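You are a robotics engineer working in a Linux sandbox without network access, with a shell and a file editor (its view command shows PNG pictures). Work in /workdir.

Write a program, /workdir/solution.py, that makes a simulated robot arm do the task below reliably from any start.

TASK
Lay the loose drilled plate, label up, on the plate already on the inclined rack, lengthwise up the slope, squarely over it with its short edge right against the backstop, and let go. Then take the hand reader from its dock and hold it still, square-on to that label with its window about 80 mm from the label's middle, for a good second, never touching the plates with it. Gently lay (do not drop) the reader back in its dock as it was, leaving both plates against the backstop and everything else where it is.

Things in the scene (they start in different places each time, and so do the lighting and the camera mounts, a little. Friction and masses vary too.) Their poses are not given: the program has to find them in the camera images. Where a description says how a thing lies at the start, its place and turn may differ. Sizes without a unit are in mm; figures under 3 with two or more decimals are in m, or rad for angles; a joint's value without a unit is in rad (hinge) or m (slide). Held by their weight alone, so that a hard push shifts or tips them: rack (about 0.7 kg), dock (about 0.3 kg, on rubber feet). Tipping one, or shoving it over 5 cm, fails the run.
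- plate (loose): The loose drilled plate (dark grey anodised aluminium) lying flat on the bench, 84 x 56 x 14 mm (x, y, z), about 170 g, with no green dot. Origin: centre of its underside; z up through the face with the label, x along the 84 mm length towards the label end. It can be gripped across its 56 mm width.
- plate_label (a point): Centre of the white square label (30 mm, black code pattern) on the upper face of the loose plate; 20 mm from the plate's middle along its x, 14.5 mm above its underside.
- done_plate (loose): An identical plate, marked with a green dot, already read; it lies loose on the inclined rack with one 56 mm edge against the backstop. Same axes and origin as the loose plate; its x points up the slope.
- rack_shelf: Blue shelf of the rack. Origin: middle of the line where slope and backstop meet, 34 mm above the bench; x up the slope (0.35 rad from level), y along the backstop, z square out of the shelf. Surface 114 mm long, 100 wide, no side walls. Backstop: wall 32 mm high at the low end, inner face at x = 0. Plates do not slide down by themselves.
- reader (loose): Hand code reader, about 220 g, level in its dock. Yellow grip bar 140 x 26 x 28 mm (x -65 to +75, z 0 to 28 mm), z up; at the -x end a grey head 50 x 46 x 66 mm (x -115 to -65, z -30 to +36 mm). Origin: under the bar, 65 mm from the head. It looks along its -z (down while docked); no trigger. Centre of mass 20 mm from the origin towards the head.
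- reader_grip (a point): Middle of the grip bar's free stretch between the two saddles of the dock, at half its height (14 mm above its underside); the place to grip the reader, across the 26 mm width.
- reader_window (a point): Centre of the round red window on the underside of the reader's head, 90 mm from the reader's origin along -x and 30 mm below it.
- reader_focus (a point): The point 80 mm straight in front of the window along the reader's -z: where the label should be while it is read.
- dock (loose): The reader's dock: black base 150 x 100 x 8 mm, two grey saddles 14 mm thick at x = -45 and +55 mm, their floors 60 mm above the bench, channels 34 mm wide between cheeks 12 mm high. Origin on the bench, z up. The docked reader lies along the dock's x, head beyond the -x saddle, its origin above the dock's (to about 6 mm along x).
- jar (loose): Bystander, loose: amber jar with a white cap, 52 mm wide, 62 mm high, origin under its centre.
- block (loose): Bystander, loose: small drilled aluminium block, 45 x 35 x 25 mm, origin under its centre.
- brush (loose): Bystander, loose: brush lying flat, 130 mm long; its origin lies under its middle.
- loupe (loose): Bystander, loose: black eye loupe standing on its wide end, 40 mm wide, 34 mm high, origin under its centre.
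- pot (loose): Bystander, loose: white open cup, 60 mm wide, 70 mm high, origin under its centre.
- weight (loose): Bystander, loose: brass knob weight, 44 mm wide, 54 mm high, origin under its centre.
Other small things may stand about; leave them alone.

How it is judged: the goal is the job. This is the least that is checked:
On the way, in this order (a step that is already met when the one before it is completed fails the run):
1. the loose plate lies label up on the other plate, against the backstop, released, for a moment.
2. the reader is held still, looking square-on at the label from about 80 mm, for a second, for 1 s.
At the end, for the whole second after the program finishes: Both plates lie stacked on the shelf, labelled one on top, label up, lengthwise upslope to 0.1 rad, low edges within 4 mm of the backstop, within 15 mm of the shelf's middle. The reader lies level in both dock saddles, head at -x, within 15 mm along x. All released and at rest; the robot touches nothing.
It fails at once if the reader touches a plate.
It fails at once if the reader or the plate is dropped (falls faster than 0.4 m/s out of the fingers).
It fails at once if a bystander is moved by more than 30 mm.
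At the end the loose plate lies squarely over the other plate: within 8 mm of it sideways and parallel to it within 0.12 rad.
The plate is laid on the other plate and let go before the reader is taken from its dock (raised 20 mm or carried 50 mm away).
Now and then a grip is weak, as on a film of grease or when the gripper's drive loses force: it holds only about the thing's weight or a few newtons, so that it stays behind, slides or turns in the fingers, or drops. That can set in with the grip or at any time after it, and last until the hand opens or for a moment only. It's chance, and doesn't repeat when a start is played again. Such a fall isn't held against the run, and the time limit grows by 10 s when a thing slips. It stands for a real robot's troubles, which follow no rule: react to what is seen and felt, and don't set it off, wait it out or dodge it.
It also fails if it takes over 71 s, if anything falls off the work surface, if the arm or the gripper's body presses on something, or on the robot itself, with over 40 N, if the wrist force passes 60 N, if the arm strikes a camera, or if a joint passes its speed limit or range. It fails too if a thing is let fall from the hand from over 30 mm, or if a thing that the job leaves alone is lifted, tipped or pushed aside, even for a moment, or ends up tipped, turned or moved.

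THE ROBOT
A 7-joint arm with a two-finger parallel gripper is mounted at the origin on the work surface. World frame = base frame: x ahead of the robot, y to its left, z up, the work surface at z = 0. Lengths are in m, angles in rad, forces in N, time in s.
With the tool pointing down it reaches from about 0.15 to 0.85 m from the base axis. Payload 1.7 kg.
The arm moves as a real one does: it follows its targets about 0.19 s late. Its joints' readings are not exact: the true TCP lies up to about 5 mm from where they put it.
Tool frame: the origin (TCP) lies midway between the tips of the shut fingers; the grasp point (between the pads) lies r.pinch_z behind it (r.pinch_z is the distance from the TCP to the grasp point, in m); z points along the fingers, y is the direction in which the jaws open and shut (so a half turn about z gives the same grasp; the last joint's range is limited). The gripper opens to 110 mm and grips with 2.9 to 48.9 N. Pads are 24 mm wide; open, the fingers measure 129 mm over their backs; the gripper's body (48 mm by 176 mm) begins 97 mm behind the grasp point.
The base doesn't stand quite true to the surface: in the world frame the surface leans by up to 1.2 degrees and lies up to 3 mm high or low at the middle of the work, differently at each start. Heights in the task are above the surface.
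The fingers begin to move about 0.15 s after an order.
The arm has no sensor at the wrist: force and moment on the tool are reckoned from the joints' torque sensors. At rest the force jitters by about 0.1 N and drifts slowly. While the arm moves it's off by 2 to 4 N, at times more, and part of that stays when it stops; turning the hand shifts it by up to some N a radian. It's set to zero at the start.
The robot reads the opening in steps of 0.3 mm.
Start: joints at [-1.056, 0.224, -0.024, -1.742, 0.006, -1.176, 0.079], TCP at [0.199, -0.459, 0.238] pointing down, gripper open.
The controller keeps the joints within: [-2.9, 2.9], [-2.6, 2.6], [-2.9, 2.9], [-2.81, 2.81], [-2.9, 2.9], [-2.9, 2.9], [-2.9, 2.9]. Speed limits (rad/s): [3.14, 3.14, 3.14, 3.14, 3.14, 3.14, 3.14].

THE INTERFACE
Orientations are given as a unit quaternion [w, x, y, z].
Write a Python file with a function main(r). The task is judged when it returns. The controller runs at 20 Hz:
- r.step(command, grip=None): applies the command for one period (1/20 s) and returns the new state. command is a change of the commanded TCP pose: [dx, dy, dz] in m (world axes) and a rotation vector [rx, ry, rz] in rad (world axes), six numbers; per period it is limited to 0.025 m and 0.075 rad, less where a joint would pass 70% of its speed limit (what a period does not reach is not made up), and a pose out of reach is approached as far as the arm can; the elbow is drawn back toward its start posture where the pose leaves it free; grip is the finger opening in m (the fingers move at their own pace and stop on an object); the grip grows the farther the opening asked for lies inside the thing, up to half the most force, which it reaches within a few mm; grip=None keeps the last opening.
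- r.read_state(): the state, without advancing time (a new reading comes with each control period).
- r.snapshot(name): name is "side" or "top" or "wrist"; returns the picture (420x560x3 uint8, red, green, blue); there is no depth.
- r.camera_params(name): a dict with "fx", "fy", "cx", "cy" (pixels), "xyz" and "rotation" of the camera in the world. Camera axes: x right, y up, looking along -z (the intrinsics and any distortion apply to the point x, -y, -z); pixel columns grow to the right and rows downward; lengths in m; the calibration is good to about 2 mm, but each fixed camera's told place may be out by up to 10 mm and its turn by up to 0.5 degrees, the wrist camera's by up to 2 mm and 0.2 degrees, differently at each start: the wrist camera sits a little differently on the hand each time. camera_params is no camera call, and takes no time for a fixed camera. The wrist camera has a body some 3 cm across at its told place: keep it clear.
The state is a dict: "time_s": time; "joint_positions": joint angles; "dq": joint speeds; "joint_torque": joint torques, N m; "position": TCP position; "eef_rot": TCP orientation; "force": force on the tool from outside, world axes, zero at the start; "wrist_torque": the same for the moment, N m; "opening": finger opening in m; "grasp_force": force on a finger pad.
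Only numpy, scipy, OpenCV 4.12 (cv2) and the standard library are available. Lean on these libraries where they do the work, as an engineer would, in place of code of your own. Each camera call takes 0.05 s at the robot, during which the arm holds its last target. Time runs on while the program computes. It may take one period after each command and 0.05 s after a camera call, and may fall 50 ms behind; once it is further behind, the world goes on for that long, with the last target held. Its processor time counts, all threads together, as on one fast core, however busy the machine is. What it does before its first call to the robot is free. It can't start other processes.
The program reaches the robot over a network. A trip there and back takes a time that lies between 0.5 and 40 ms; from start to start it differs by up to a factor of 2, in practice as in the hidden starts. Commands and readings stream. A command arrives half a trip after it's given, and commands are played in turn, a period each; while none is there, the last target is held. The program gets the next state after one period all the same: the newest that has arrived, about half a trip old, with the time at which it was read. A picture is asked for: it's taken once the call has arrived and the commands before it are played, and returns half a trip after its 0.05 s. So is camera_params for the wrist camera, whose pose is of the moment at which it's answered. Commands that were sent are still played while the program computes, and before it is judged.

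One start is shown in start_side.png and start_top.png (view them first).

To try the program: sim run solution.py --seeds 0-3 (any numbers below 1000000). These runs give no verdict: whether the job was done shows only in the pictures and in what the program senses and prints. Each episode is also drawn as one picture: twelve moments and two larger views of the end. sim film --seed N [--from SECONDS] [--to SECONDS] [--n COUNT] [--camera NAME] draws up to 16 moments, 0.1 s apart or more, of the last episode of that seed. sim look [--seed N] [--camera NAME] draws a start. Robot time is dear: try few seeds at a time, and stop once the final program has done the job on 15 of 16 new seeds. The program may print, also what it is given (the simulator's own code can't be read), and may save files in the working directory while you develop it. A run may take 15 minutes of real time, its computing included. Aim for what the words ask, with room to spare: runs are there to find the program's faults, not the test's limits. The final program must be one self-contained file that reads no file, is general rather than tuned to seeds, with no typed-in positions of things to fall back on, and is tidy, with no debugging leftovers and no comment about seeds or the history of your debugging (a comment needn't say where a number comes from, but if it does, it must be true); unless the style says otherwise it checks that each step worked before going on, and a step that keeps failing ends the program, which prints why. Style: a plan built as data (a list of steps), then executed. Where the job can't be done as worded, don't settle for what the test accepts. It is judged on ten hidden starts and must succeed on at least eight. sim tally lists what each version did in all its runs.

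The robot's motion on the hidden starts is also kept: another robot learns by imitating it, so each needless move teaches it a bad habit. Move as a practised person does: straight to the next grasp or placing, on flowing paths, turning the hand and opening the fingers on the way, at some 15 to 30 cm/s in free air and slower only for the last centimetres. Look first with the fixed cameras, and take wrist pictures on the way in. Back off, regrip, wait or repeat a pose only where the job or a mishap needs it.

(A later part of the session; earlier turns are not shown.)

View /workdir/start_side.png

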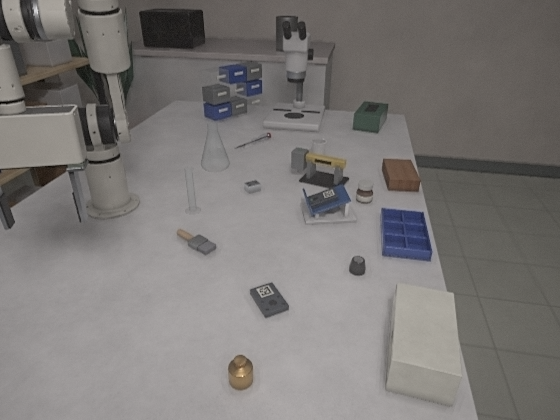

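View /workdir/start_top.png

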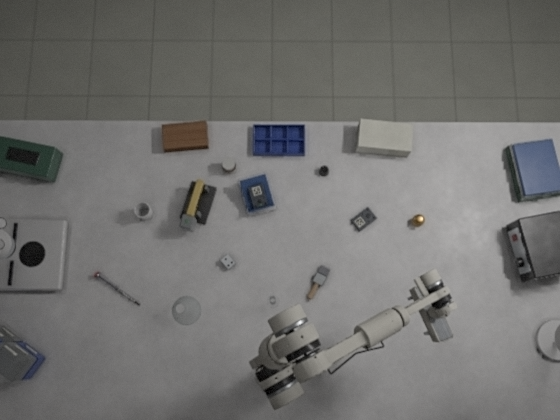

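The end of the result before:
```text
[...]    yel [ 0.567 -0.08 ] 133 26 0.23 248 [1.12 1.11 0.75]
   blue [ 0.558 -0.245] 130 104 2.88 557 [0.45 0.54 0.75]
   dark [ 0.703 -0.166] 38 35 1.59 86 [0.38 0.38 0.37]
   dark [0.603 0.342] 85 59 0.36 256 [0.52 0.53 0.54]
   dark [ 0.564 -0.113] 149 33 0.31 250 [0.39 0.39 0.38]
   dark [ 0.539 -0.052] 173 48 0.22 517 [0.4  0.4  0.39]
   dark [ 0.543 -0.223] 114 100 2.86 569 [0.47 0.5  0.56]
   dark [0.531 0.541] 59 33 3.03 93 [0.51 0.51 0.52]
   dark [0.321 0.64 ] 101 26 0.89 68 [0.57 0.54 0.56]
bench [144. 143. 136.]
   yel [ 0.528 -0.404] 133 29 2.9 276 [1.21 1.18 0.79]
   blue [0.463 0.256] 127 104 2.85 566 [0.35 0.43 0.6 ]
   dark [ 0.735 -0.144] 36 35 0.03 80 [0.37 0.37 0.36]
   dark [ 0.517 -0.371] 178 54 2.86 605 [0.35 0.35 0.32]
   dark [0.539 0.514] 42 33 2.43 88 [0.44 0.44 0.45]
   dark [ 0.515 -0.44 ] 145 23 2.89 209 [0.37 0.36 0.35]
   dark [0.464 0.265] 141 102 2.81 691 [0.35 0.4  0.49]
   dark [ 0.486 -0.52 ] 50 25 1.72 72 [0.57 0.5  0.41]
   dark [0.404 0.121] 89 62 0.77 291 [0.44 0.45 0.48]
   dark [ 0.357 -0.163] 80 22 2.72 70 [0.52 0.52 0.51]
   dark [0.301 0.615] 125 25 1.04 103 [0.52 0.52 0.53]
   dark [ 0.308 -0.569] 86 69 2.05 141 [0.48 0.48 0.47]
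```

```bash
cd /workdir; (sed '/^if __name__/,$d' coarse.py; cat <<'E'
import pickle
def down(yaw,tilt=0):
    return Rot.from_euler('z',yaw)*Rot.from_euler('y',-tilt)*Rot.from_euler('x',np.pi)
def main(r):
    top=(r.snapshot('top'),r.camera_params('top'))
    v=View(*top); im=v.img.astype(np.float32)
    n=im/np.median(im[130:330,100:460].reshape(-1,3),0); R,G,B=n.transpose(2,0,1)
    f={}
    for nm,m,z,sz in (('yel',(np.minimum(R,G)-B>0.22),.088,(130,25)),('blue',(B-R>0.15),.055,(128,101)),('dark',cv2.morphologyEx((n.max(2)<0.62).astype(np.uint8),cv2.MORPH_CLOSE,np.ones((3,3))),.014,(88,58))):
        c=[rect(v,px,z) for px in blobs(m,100)]
        c=[k for k in c if .38<k[0][0]<.72 and abs(k[0][1])<.48]
        k=min(c,key=lambda k:abs(k[1]-sz[0])+abs(k[2]-sz[1])); f[nm]=(k[0],(k[3]+np.pi/2)%np.pi-np.pi/2)
    print(f)
    s=r.read_state(); cp=s['position'].copy(); cR=Rot.from_quat(s['eef_rot'],scalar_first=True)
    log=[];pics=[]
    def step(p,Rr,g=None):
        nonlocal cp,cR
        s=r.step(np.r_[p-cp,(Rr*cR.inv()).as_rotvec()],g); cp,cR=p,Rr
        log.append((p,Rr.as_quat(),s)); return s
    def snap(tag):
        t0=r.read_state(); a=r.camera_params('wrist'); t1=r.read_state(); im=r.snapshot('wrist'); t2=r.read_state(); b=r.camera_params('wrist'); t3=r.read_state()
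        pics.append((tag,im,a,b,t0,t1,t2,t3))
    def move(p,Rr,T,g=None,mid=None,hold=10):
        p0,R0=cp,cR; w=(Rr*R0.inv()).as_rotvec(); N=int(T*20)
        for i in range(1,N+1):
            u=i/N; u=u*u*(3-2*u)
            step(p0+(p-p0)*u,Rot.from_rotvec(w*u)*R0,g)
            if mid and i==int(N*.6):
                t1=r.read_state(); im=r.snapshot('wrist'); t2=r.read_state(); b=r.camera_params('wrist'); t3=r.read_state()
                pics.append((mid,im,None,b,None,t1,t2,t3))
        for i in range(hold): step(cp,cR)
    snap('start')
    move(np.array([.42,-.35,.24]),down(-.6),1.2,hold=0)
    for nm in sorted(f,key=lambda k:f[k][0][1]):
        c,y=f[nm]; tilt=.35*(nm=='blue'); Rr=down(y,tilt); z={'yel':.088,'blue':.06,'dark':.014}[nm]
        P=np.r_[c,z]; ax=Rr.apply([0,0,1])
        move(P-ax*(.2-z+.04),Rr,1.6); snap(nm+'_hi')
        move(P-ax*.05,Rr,0.9,g=.08,mid=nm+'_mv'); snap(nm+'_lo')
        move(P-ax*(.2-z+.0),Rr,.8,g=.11,hold=0)
    move(np.array([.55,0,.22]),down(0),1.5)
    for y in (1.5,2.7,3.2,3.5):
        move(np.array([.55,0,.22]),down(y),1.6 if y<3 else .8); s=r.read_state()
        print(y,s['joint_positions'].round(2),s['position'].round(4),(Rot.from_quat(s['eef_rot'],scalar_first=True)*down(0).inv()).as_rotvec().round(3),s['force'].round(1))
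    pickle.dump(dict(top=top,log=log,pics=pics),open('data/p1_%d.pkl'%top[0].sum(),'wb'))
E
) > probe1.py; sim run probe1.py --seeds 0,3 || sim run probe1.py --seeds 0; ls data pics
```

```text
seed 0: ran (25.46 s)
  peaks (forces smoothed over 0.04 s; joint_speed as a share of its limit): {'wrist_N': 1.2, 'joint_speed': 0.56}
  printed:
    {'yel': (array([ 0.68566846, -0.03232829]), np.float64(0.13844925624724502)), 'blue': (array([ 0.54894501, -0.33523248]), np.float64(-0.3524203681079294)), 'dark': (array([0.5489884, 0.2011618]), np.float64(-1.1171764697647149))}
    1.5 [-0.08  0.3   0.19 -1.68 -0.06 -1.16 -1.36] [ 5.497e-01 -2.000e-04  2.204e-01] [-0.    -0.     1.499] [-3.5 -6.2 -1. ]
    2.7 [-0.09  0.3   0.21 -1.68 -0.07 -1.16 -2.56] [ 5.499e-01 -1.000e-04  2.204e-01] [-1.000e-03 -0.000e+00  2.699e+00] [ 0.7 -6.  -0.3]
    3.2 [-0.54  0.27  0.77 -1.78 -0.2  -1.18 -2.9 ] [5.502e-01 3.000e-04 2.196e-01] [-1.000e-03  2.000e-03 -3.094e+00] [ 2.9 -5.2 -1. ]
    3.5 [-1.04  0.42  1.51 -1.87 -0.44 -1.28 -2.89] [5.500e-01 2.000e-04 2.201e-01] [-1.000e-03 -1.000e-03 -2.792e+00] [ 3.  -5.  -1.8]
seed 3: ran (25.72 s)
  peaks (forces smoothed over 0.04 s; joint_speed as a share of its limit): {'wrist_N': 1.23, 'joint_speed': 0.65}
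  printed:
    {'yel': (array([ 0.52721838, -0.41987222]), np.float64(-0.25805351856789827)), 'blue': (array([ 0.53714642, -0.04322198]), np.float64(0.0790765681350718)), 'dark': (array([0.475078  , 0.36128778]), np.float64(-1.2186827215550302))}
    1.5 [-0.07  0.3   0.19 -1.68 -0.06 -1.17 -1.37] [ 5.498e-01 -4.000e-04  2.205e-01] [ 0.000e+00 -1.000e-03  1.499e+00] [-1.  -1.4 -0.8]
    2.7 [-0.09  0.3   0.21 -1.68 -0.07 -1.17 -2.56] [ 5.500e-01 -3.000e-04  2.206e-01] [ 0.    -0.     2.699] [-0.1 -2.1 -0.9]
    3.2 [-0.54  0.27  0.77 -1.78 -0.2  -1.18 -2.9 ] [0.5503 0.     0.2198] [-2.000e-03  2.000e-03 -3.094e+00] [ 1.  -1.5 -1.4]
    3.5 [-1.04  0.42  1.51 -1.87 -0.44 -1.28 -2.89] [ 0.5501 -0.      0.2203] [-1.000e-03 -1.000e-03 -2.793e+00] [-0.5 -0.6 -1.1]
seed 0 drawn, picture: /workdir/pics/film_14_0.png
seed 3 drawn, picture: /workdir/pics/film_14_3.png
2 run
data:
p1_81635124.pkl
p1_84575311.pkl
s_0_73324235.pkl
s_0_81635124.pkl
s_0_84191624.pkl
s_0_84575311.pkl
s_4_69297076.pkl
s_4_75586260.pkl
s_4_78792268.pkl
s_4_80940281.pkl
s_8_73076758.pkl
s_8_73202497.pkl
s_8_83105905.pkl
s_8_86181006.pkl

pics:
film_14_0.png
film_14_3.png
look_1.png
look_2.png
look_3.png
look_4.png
```

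```bash
cd /workdir; cat > v1.py <<'E'
import pickle,cv2,numpy as np
np.set_printoptions(precision=4,suppress=True,linewidth=200)
from scipy.spatial.transform import Rotation as Rot
for k,i in enumerate((84575311,81635124)):
    d=pickle.load(open('data/p1_%d.pkl'%i,'rb'))
    t=[p[1] for p in d['pics'][1:]]
    cv2.imwrite('w%d.png'%k,np.vstack([np.hstack(t[i:i+3]) for i in range(0,9,3)])[...,::-1])
    for tag,im,a,b,*T in d['pics']:
        print(tag,[None if t is None else round(t['time_s'],3) for t in T], b['xyz'])
    L=d['log']
    if k==0:
      for p,q,s in L[20:130:2]:
        print(round(s['time_s'],3),p,(s['position']-p)*1000,s['force'].round(1),s['wrist_torque'].round(2),round(s['opening'],4))
E
python3 v1.py
```

View /workdir/w0.png

View /workdir/pics/film_14_3.png

```text
start [0.067, 0.092, 0.158, 0.183] [ 0.2349 -0.5329  0.4161]
blue_hi [3.483, 3.508, 3.583, 3.6] [ 0.5069 -0.3164  0.4241]
blue_mv [None, 4.1, 4.175, 4.2] [ 0.5254 -0.3233  0.3737]
blue_lo [5.1, 5.133, 5.208, 5.225] [ 0.5492 -0.332   0.3025]
yel_hi [8.125, 8.15, 8.225, 8.25] [ 0.7666 -0.0182  0.418 ]
yel_mv [None, 8.75, 8.833, 8.85] [ 0.7669 -0.0179  0.375 ]
yel_lo [9.75, 9.775, 9.85, 9.875] [ 0.7665 -0.0179  0.3157]
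dark_hi [12.775, 12.8, 12.875, 12.9] [0.5879 0.1285 0.4177]
dark_mv [None, 13.4, 13.483, 13.508] [0.5882 0.1284 0.3457]
dark_lo [14.408, 14.433, 14.508, 14.533] [0.5879 0.1285 0.2422]
1.233 [ 0.4105 -0.3547  0.2399] [-38.2565 -18.6062   0.3175] [-3.2 -1.3 -1. ] [-0.24  0.6   0.04] 0.1102
1.333 [ 0.4189 -0.3505  0.24  ] [-26.5612 -12.8148   0.3207] [-4.  -0.3 -0.1] [-0.09  0.7   0.09] 0.1102
1.433 [ 0.4202 -0.3499  0.24  ] [-13.2295  -6.3996   0.1898] [-3.5  0.1 -0.3] [0.01 0.68 0.13] 0.1102
1.533 [ 0.4218 -0.3491  0.2397] [-6.6941 -3.2454  0.1956] [-4.5 -0.6 -0. ] [-0.11  0.79  0.12] 0.1102
1.633 [ 0.4247 -0.3476  0.2393] [-5.8709 -2.3195  0.4736] [-3.7 -0.5 -0.6] [-0.11  0.65  0.08] 0.1102
1.733 [ 0.4287 -0.3456  0.2387] [-6.6329 -4.2612  0.9513] [-3.9 -0.1 -1.1] [-0.03  0.71  0.12] 0.1102
1.833 [ 0.4337 -0.343   0.2379] [-8.6716 -5.2698  0.9857] [-3.7 -0.7 -0.8] [-0.1   0.66  0.08] 0.1102
1.933 [ 0.4394 -0.3401  0.237 ] [-10.5274  -5.8622   1.2651] [-3.5 -0.5 -0.7] [-0.11  0.67  0.08] 0.1102
2.033 [ 0.4456 -0.337   0.2361] [-11.8517  -6.3427   1.6577] [-4.2  0.1 -1.3] [-0.01  0.84  0.12] 0.1102
2.133 [ 0.4522 -0.3337  0.2351] [-12.8118  -6.7539   1.9166] [-4.6 -0.4 -2. ] [-0.08  0.94  0.1 ] 0.1102
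2.233 [ 0.4588 -0.3303  0.234 ] [-13.3655  -6.9962   2.0363] [-5.7 -0.4 -1.1] [-0.08  1.08  0.11] 0.1102
2.333 [ 0.4654 -0.327   0.233 ] [-13.5103  -7.0246   2.0704] [-4.5 -0.7 -1.3] [-0.15  0.96  0.05] 0.1102
2.433 [ 0.4716 -0.3238  0.2321] [-13.2233  -6.8259   2.0395] [-5.1 -1.  -0.7] [-0.11  0.99  0.05] 0.1102
2.533 [ 0.4773 -0.3209  0.2312] [-12.5254  -6.4117   1.9379] [-5.1 -1.4 -0.6] [-0.17  0.99  0.01] 0.1102
2.633 [ 0.4823 -0.3184  0.2304] [-11.3946  -5.771    1.7789] [-4.  -1.2 -1.2] [-0.18  0.87 -0.02] 0.1102
2.733 [ 0.4864 -0.3163  0.2298] [-9.8483 -4.9217  1.5513] [-4.9 -1.6 -2. ] [-0.24  1.1  -0.03] 0.1102
2.833 [ 0.4893 -0.3148  0.2294] [-7.8768 -3.8479  1.2544] [-4.8 -1.5 -1.1] [-0.19  1.07 -0.02] 0.1102
2.933 [ 0.4908 -0.314   0.2291] [-5.4392 -2.5955  0.8804] [-3.8 -0.9 -1.4] [-0.08  0.94 -0.  ] 0.1102
3.033 [ 0.491  -0.3139  0.2291] [-2.7837 -1.2677  0.4365] [-3.9 -1.  -2. ] [-0.08  0.99  0.01] 0.1102
3.133 [ 0.491  -0.3139  0.2291] [-1.2019 -0.5238  0.1697] [-3.7 -1.3 -2.3] [-0.18  0.97 -0.05] 0.1102
3.233 [ 0.491  -0.3139  0.2291] [-0.4697 -0.3068  0.2053] [-3.9 -1.6 -2.1] [-0.19  0.97 -0.06] 0.1102
3.333 [ 0.491  -0.3139  0.2291] [-0.2704 -0.1894  0.3802] [-4.  -1.4 -1.7] [-0.16  1.   -0.04] 0.1102
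3.433 [ 0.491  -0.3139  0.2291] [-0.4175  0.0188  0.4323] [-4.1 -1.6 -1.8] [-0.19  1.03 -0.06] 0.1102
3.65 [ 0.4914 -0.3141  0.228 ] [-0.9157  0.3017  0.9808] [-4.2 -1.  -1.6] [-0.11  1.02 -0.01] 0.1102
3.75 [ 0.4941 -0.3151  0.22  ] [-3.2108  1.1588  8.7846] [-4.4 -0.6 -1.9] [-0.05  1.08  0.03] 0.1102
3.85 [ 0.4989 -0.3168  0.2061] [-6.2733  2.0762 20.5369] [-5.  -0.8  0. ] [-0.06  1.01  0.01] 0.1039
3.95 [ 0.5051 -0.3191  0.188 ] [-8.8661  2.845  31.1908] [-4.9 -0.2  0.6] [0.05 0.98 0.07] 0.0889
4.05 [ 0.5119 -0.3216  0.168 ] [-11.5024   4.1464  37.2446] [-4.3  0.6 -0.1] [0.19 0.91 0.13] 0.081
4.25 [ 0.5188 -0.3241  0.148 ] [-7.56    3.1223 22.2913] [-2.2 -0.9 -0.4] [-0.03  0.58 -0.02] 0.0801
4.35 [ 0.525  -0.3264  0.13  ] [-10.2712   4.0133  29.5195] [-4.9 -0.9 -1.4] [-0.07  1.13  0.02] 0.0801
4.45 [ 0.5298 -0.3282  0.116 ] [-9.7396  3.3996 31.3309] [-3.6 -0.6 -0.2] [-0.04  0.83  0.01] 0.0801
4.55 [ 0.5325 -0.3292  0.1081] [-7.5748  2.6977 23.9179] [-3.8 -0.2  0. ] [0.04 0.84 0.05] 0.0801
4.65 [ 0.5329 -0.3293  0.107 ] [-4.1824  1.6025 11.661 ] [-4.2 -0.7 -0.9] [-0.04  0.97  0.02] 0.0801
4.75 [ 0.5329 -0.3293  0.107 ] [-2.2366  0.9194  3.7288] [-3.7 -0.8 -0.5] [0.   0.85 0.03] 0.0801
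4.85 [ 0.5329 -0.3293  0.107 ] [-1.4904  0.4086  0.9745] [-3.9 -0.7 -0.5] [0.   0.87 0.04] 0.0801
4.95 [ 0.5329 -0.3293  0.107 ] [-1.0075  0.2442  0.4384] [-4.2 -0.1 -0.8] [0.05 0.96 0.06] 0.0801
5.05 [ 0.5329 -0.3293  0.107 ] [-0.43   -0.0077  0.5643] [-4.6 -0.3 -0.8] [0.04 1.   0.06] 0.0801
5.275 [ 0.5325 -0.3292  0.1079] [ 0.224  -0.2187 -0.6555] [-4.8 -0.6 -0.7] [-0.01  1.03  0.04] 0.0801
5.375 [ 0.5302 -0.3283  0.1148] [ 2.6207 -1.0716 -7.5098] [-4.7 -0.3 -0.7] [0.02 1.02 0.05] 0.0801
5.475 [ 0.5261 -0.3268  0.1266] [  5.5524  -2.042  -18.0043] [-3.7 -0.9 -2.3] [-0.08  0.96  0.  ] 0.0867
5.575 [ 0.5211 -0.325   0.1414] [  8.0074  -2.9279 -26.067 ] [-2.5 -0.8 -4. ] [-0.1   0.93 -0.01] 0.1014
5.675 [ 0.5157 -0.323   0.1571] [  9.8178  -3.7053 -30.0656] [-2.4 -1.3 -3.5] [-0.17  0.92 -0.06] 0.109
5.775 [ 0.5106 -0.3211  0.1719] [ 10.4645  -4.0566 -30.2017] [-3.2 -0.3 -3.6] [-0.    1.07  0.05] 0.1099
5.875 [ 0.5066 -0.3196  0.1837] [  9.6561  -3.8274 -26.6926] [-2.1 -0.7 -3.5] [-0.06  0.86 -0.  ] 0.1099
5.975 [ 0.5042 -0.3188  0.1906] [  7.3786  -3.0123 -19.4774] [-2.9 -0.8 -2.3] [-0.09  0.89 -0.02] 0.1099
6.075 [ 0.5044 -0.3178  0.1917] [ 3.4881 -2.5997 -9.5851] [-3.   0.2 -3.5] [0.05 1.01 0.07] 0.1099
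6.175 [ 0.5084 -0.3116  0.1927] [-2.6448 -7.8015 -4.4347] [-2.7 -0.5 -3.1] [-0.04  0.91  0.01] 0.1099
6.275 [ 0.5158 -0.2999  0.1947] [ -9.8918 -16.4442  -4.2049] [-3.3 -1.7 -3.3] [-0.21  0.99 -0.07] 0.1099
6.375 [ 0.5262 -0.2836  0.1975] [-17.2432 -26.815   -4.982 ] [-3.6 -2.1 -2.5] [-0.25  0.93 -0.09] 0.1099
6.475 [ 0.5389 -0.2635  0.2009] [-22.7994 -35.8367  -5.5496] [-5.1 -1.8 -1.4] [-0.24  1.09 -0.04] 0.1099
6.575 [ 0.5536 -0.2404  0.2048] [-26.7208 -42.4612  -6.7193] [-4.7 -1.6 -1.7] [-0.19  1.04  0.01] 0.1099
6.675 [ 0.5695 -0.2153  0.209 ] [-30.0719 -47.9897  -7.7383] [-5.6 -1.6 -1.9] [-0.21  1.22  0.05] 0.1099
6.775 [ 0.5863 -0.1889  0.2135] [-32.4169 -51.9991  -8.3915] [-5.7 -2.3 -1.7] [-0.32  1.2   0.04] 0.1099
6.875 [ 0.6033 -0.1621  0.218 ] [-33.6519 -54.2668  -8.7305] [-5.5 -1.7 -1.3] [-0.23  1.12  0.1 ] 0.1099
6.975 [ 0.62   -0.1357  0.2225] [-33.8064 -54.7561  -8.7761] [-5.7 -1.8 -1.1] [-0.3   1.15  0.12] 0.1099
start [0.067, 0.1, 0.183, 0.217] [ 0.2349 -0.5327  0.4159]
yel_hi [3.517, 3.55, 3.642, 3.675] [ 0.6076 -0.438   0.4181]
yel_mv [None, 4.175, 4.258, 4.292] [ 0.6078 -0.4382  0.374 ]
yel_lo [5.192, 5.225, 5.308, 5.342] [ 0.6075 -0.438   0.316 ]
blue_hi [8.242, 8.275, 8.358, 8.392] [ 0.4912 -0.0442  0.424 ]
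blue_mv [None, 8.892, 8.983, 9.017] [ 0.5119 -0.0426  0.3715]
blue_lo [9.917, 9.95, 10.033, 10.067] [ 0.5359 -0.0405  0.3026]
dark_hi [12.967, 13.0, 13.083, 13.117] [0.5065 0.2845 0.4182]
dark_mv [None, 13.617, 13.7, 13.733] [0.5068 0.2854 0.3431]
dark_lo [14.633, 14.675, 14.758, 14.792] [0.5065 0.2848 0.2423]
```

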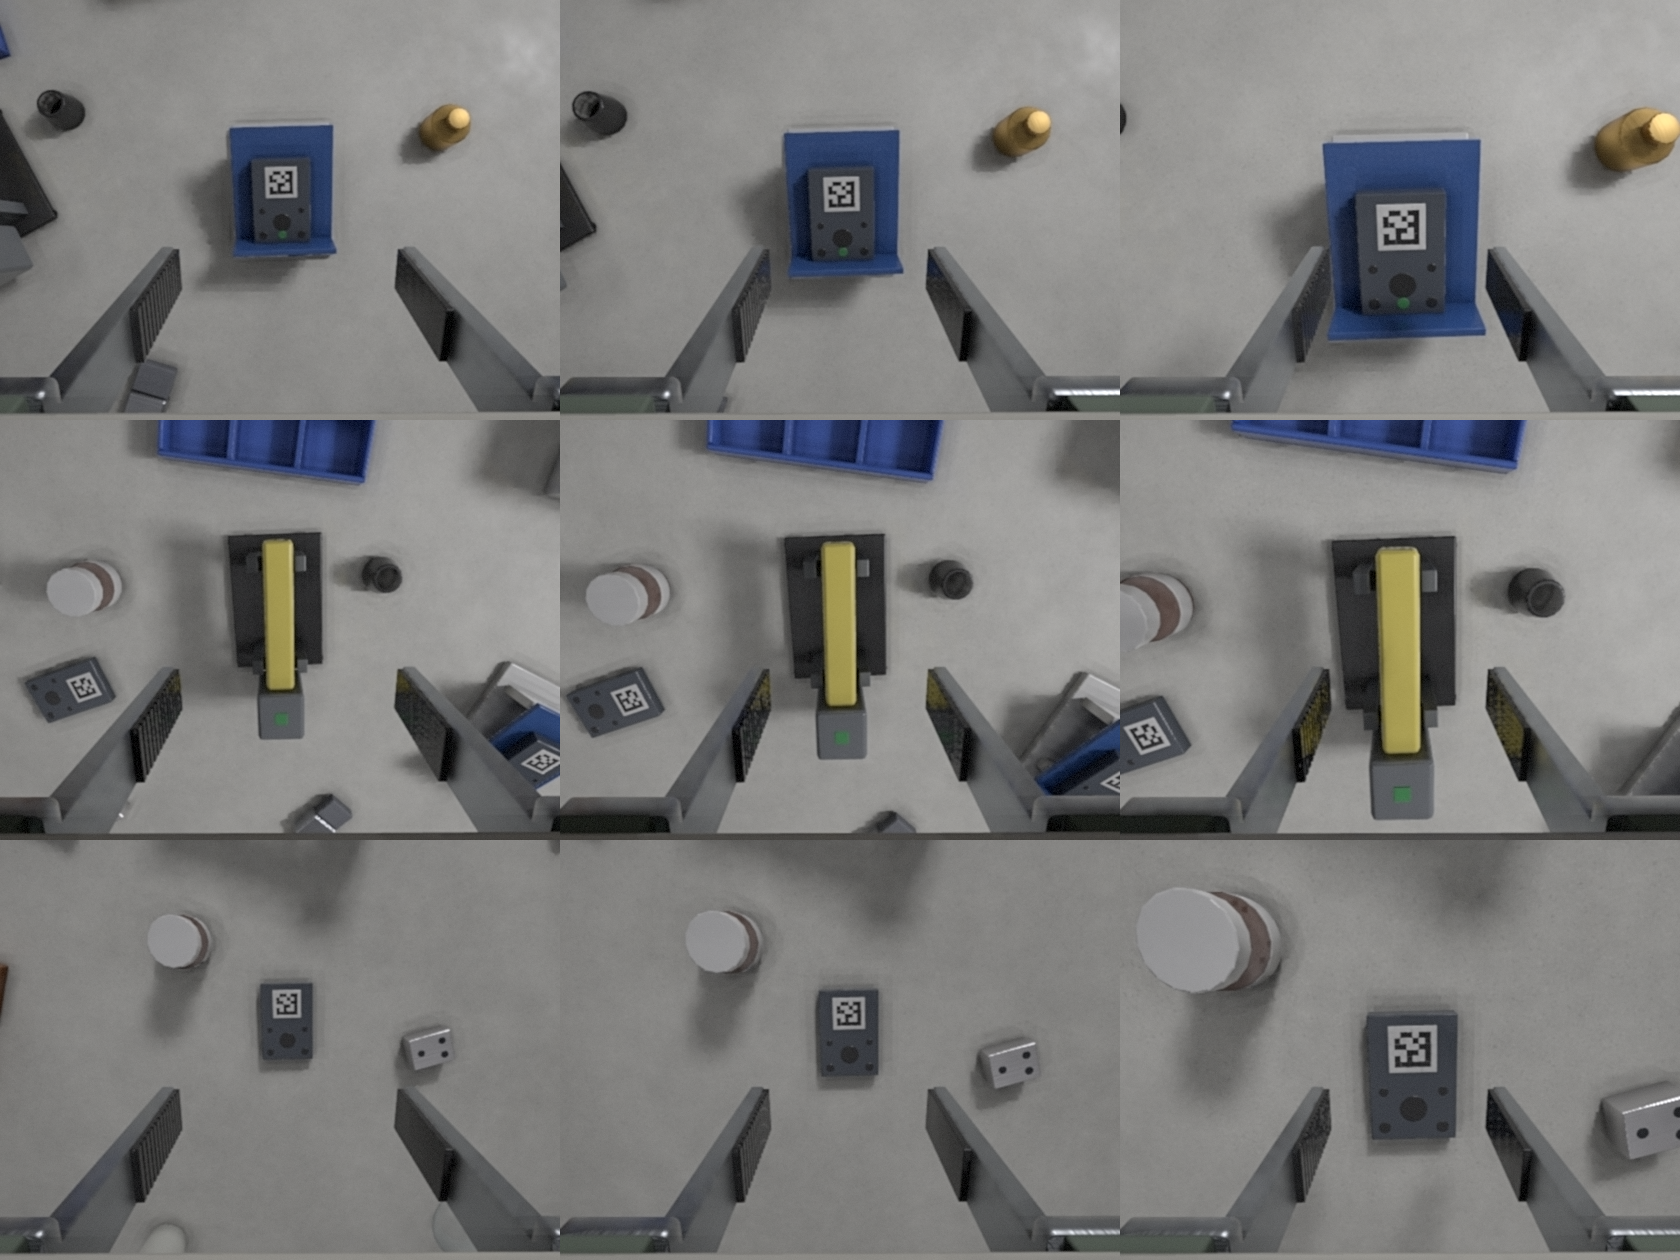

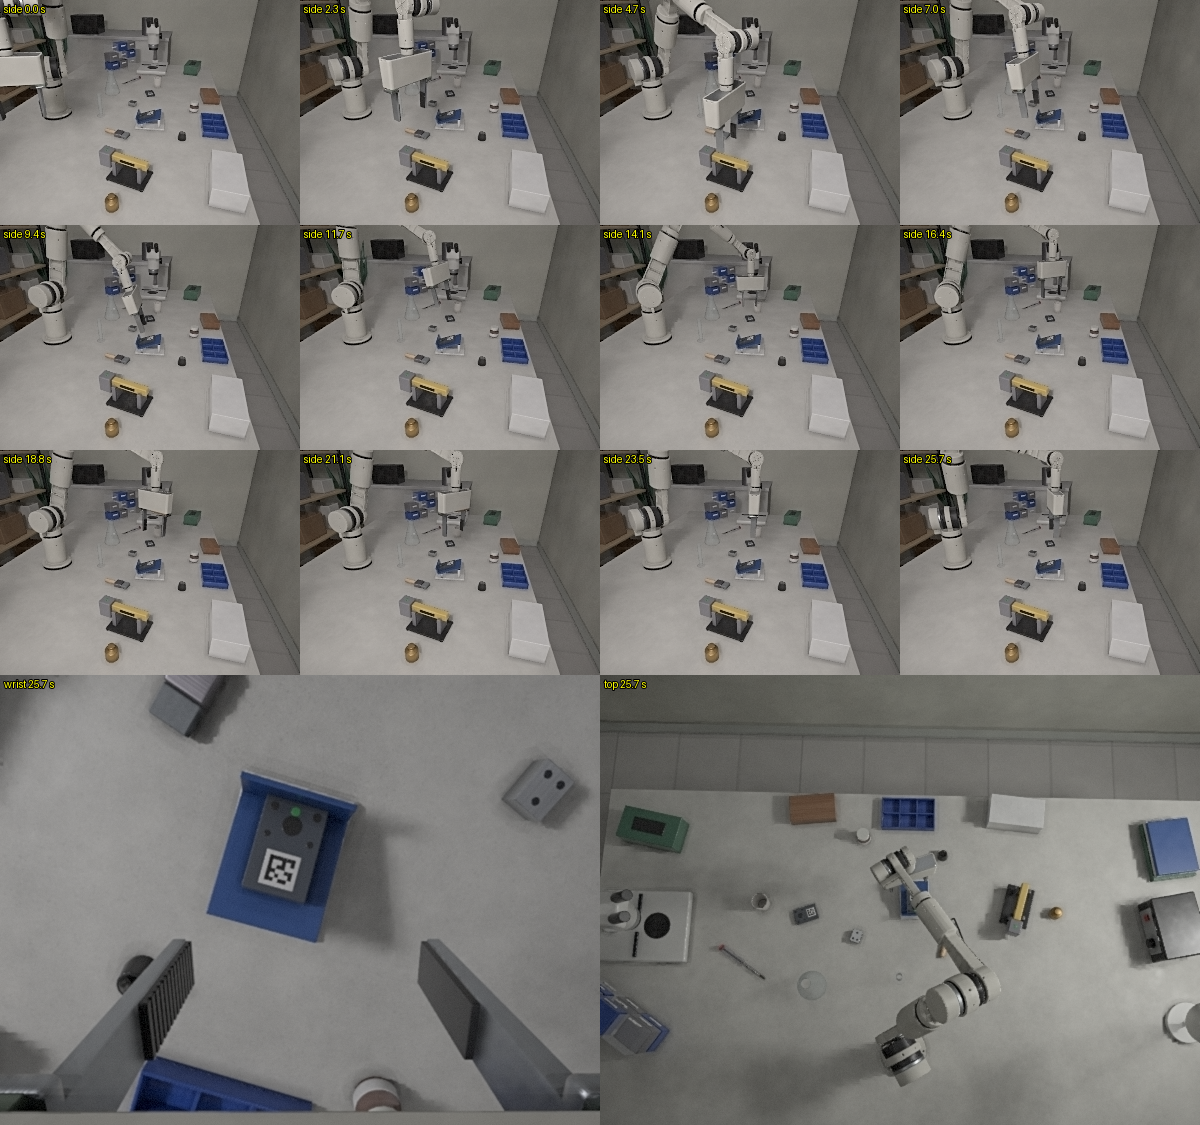

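```bash
cd /workdir; cat > v2.py <<'E'
import pickle,cv2,numpy as np
rows=[]
for k,i in enumerate((84575311,81635124)):
    d=pickle.load(open('data/p1_%d.pkl'%i,'rb'))
    P={p[0]:p[1] for p in d['pics']}
    rows.append(np.hstack([cv2.resize(P[t][110:410,190:380],None,fx=3,fy=3,interpolation=cv2.INTER_CUBIC) for t in('dark_lo','blue_lo','yel_lo')]))
cv2.imwrite('z.png',np.clip(np.vstack(rows)[...,::-1]*1.35,0,255).astype(np.uint8))
E
python3 v2.py
```

View /workdir/z.png

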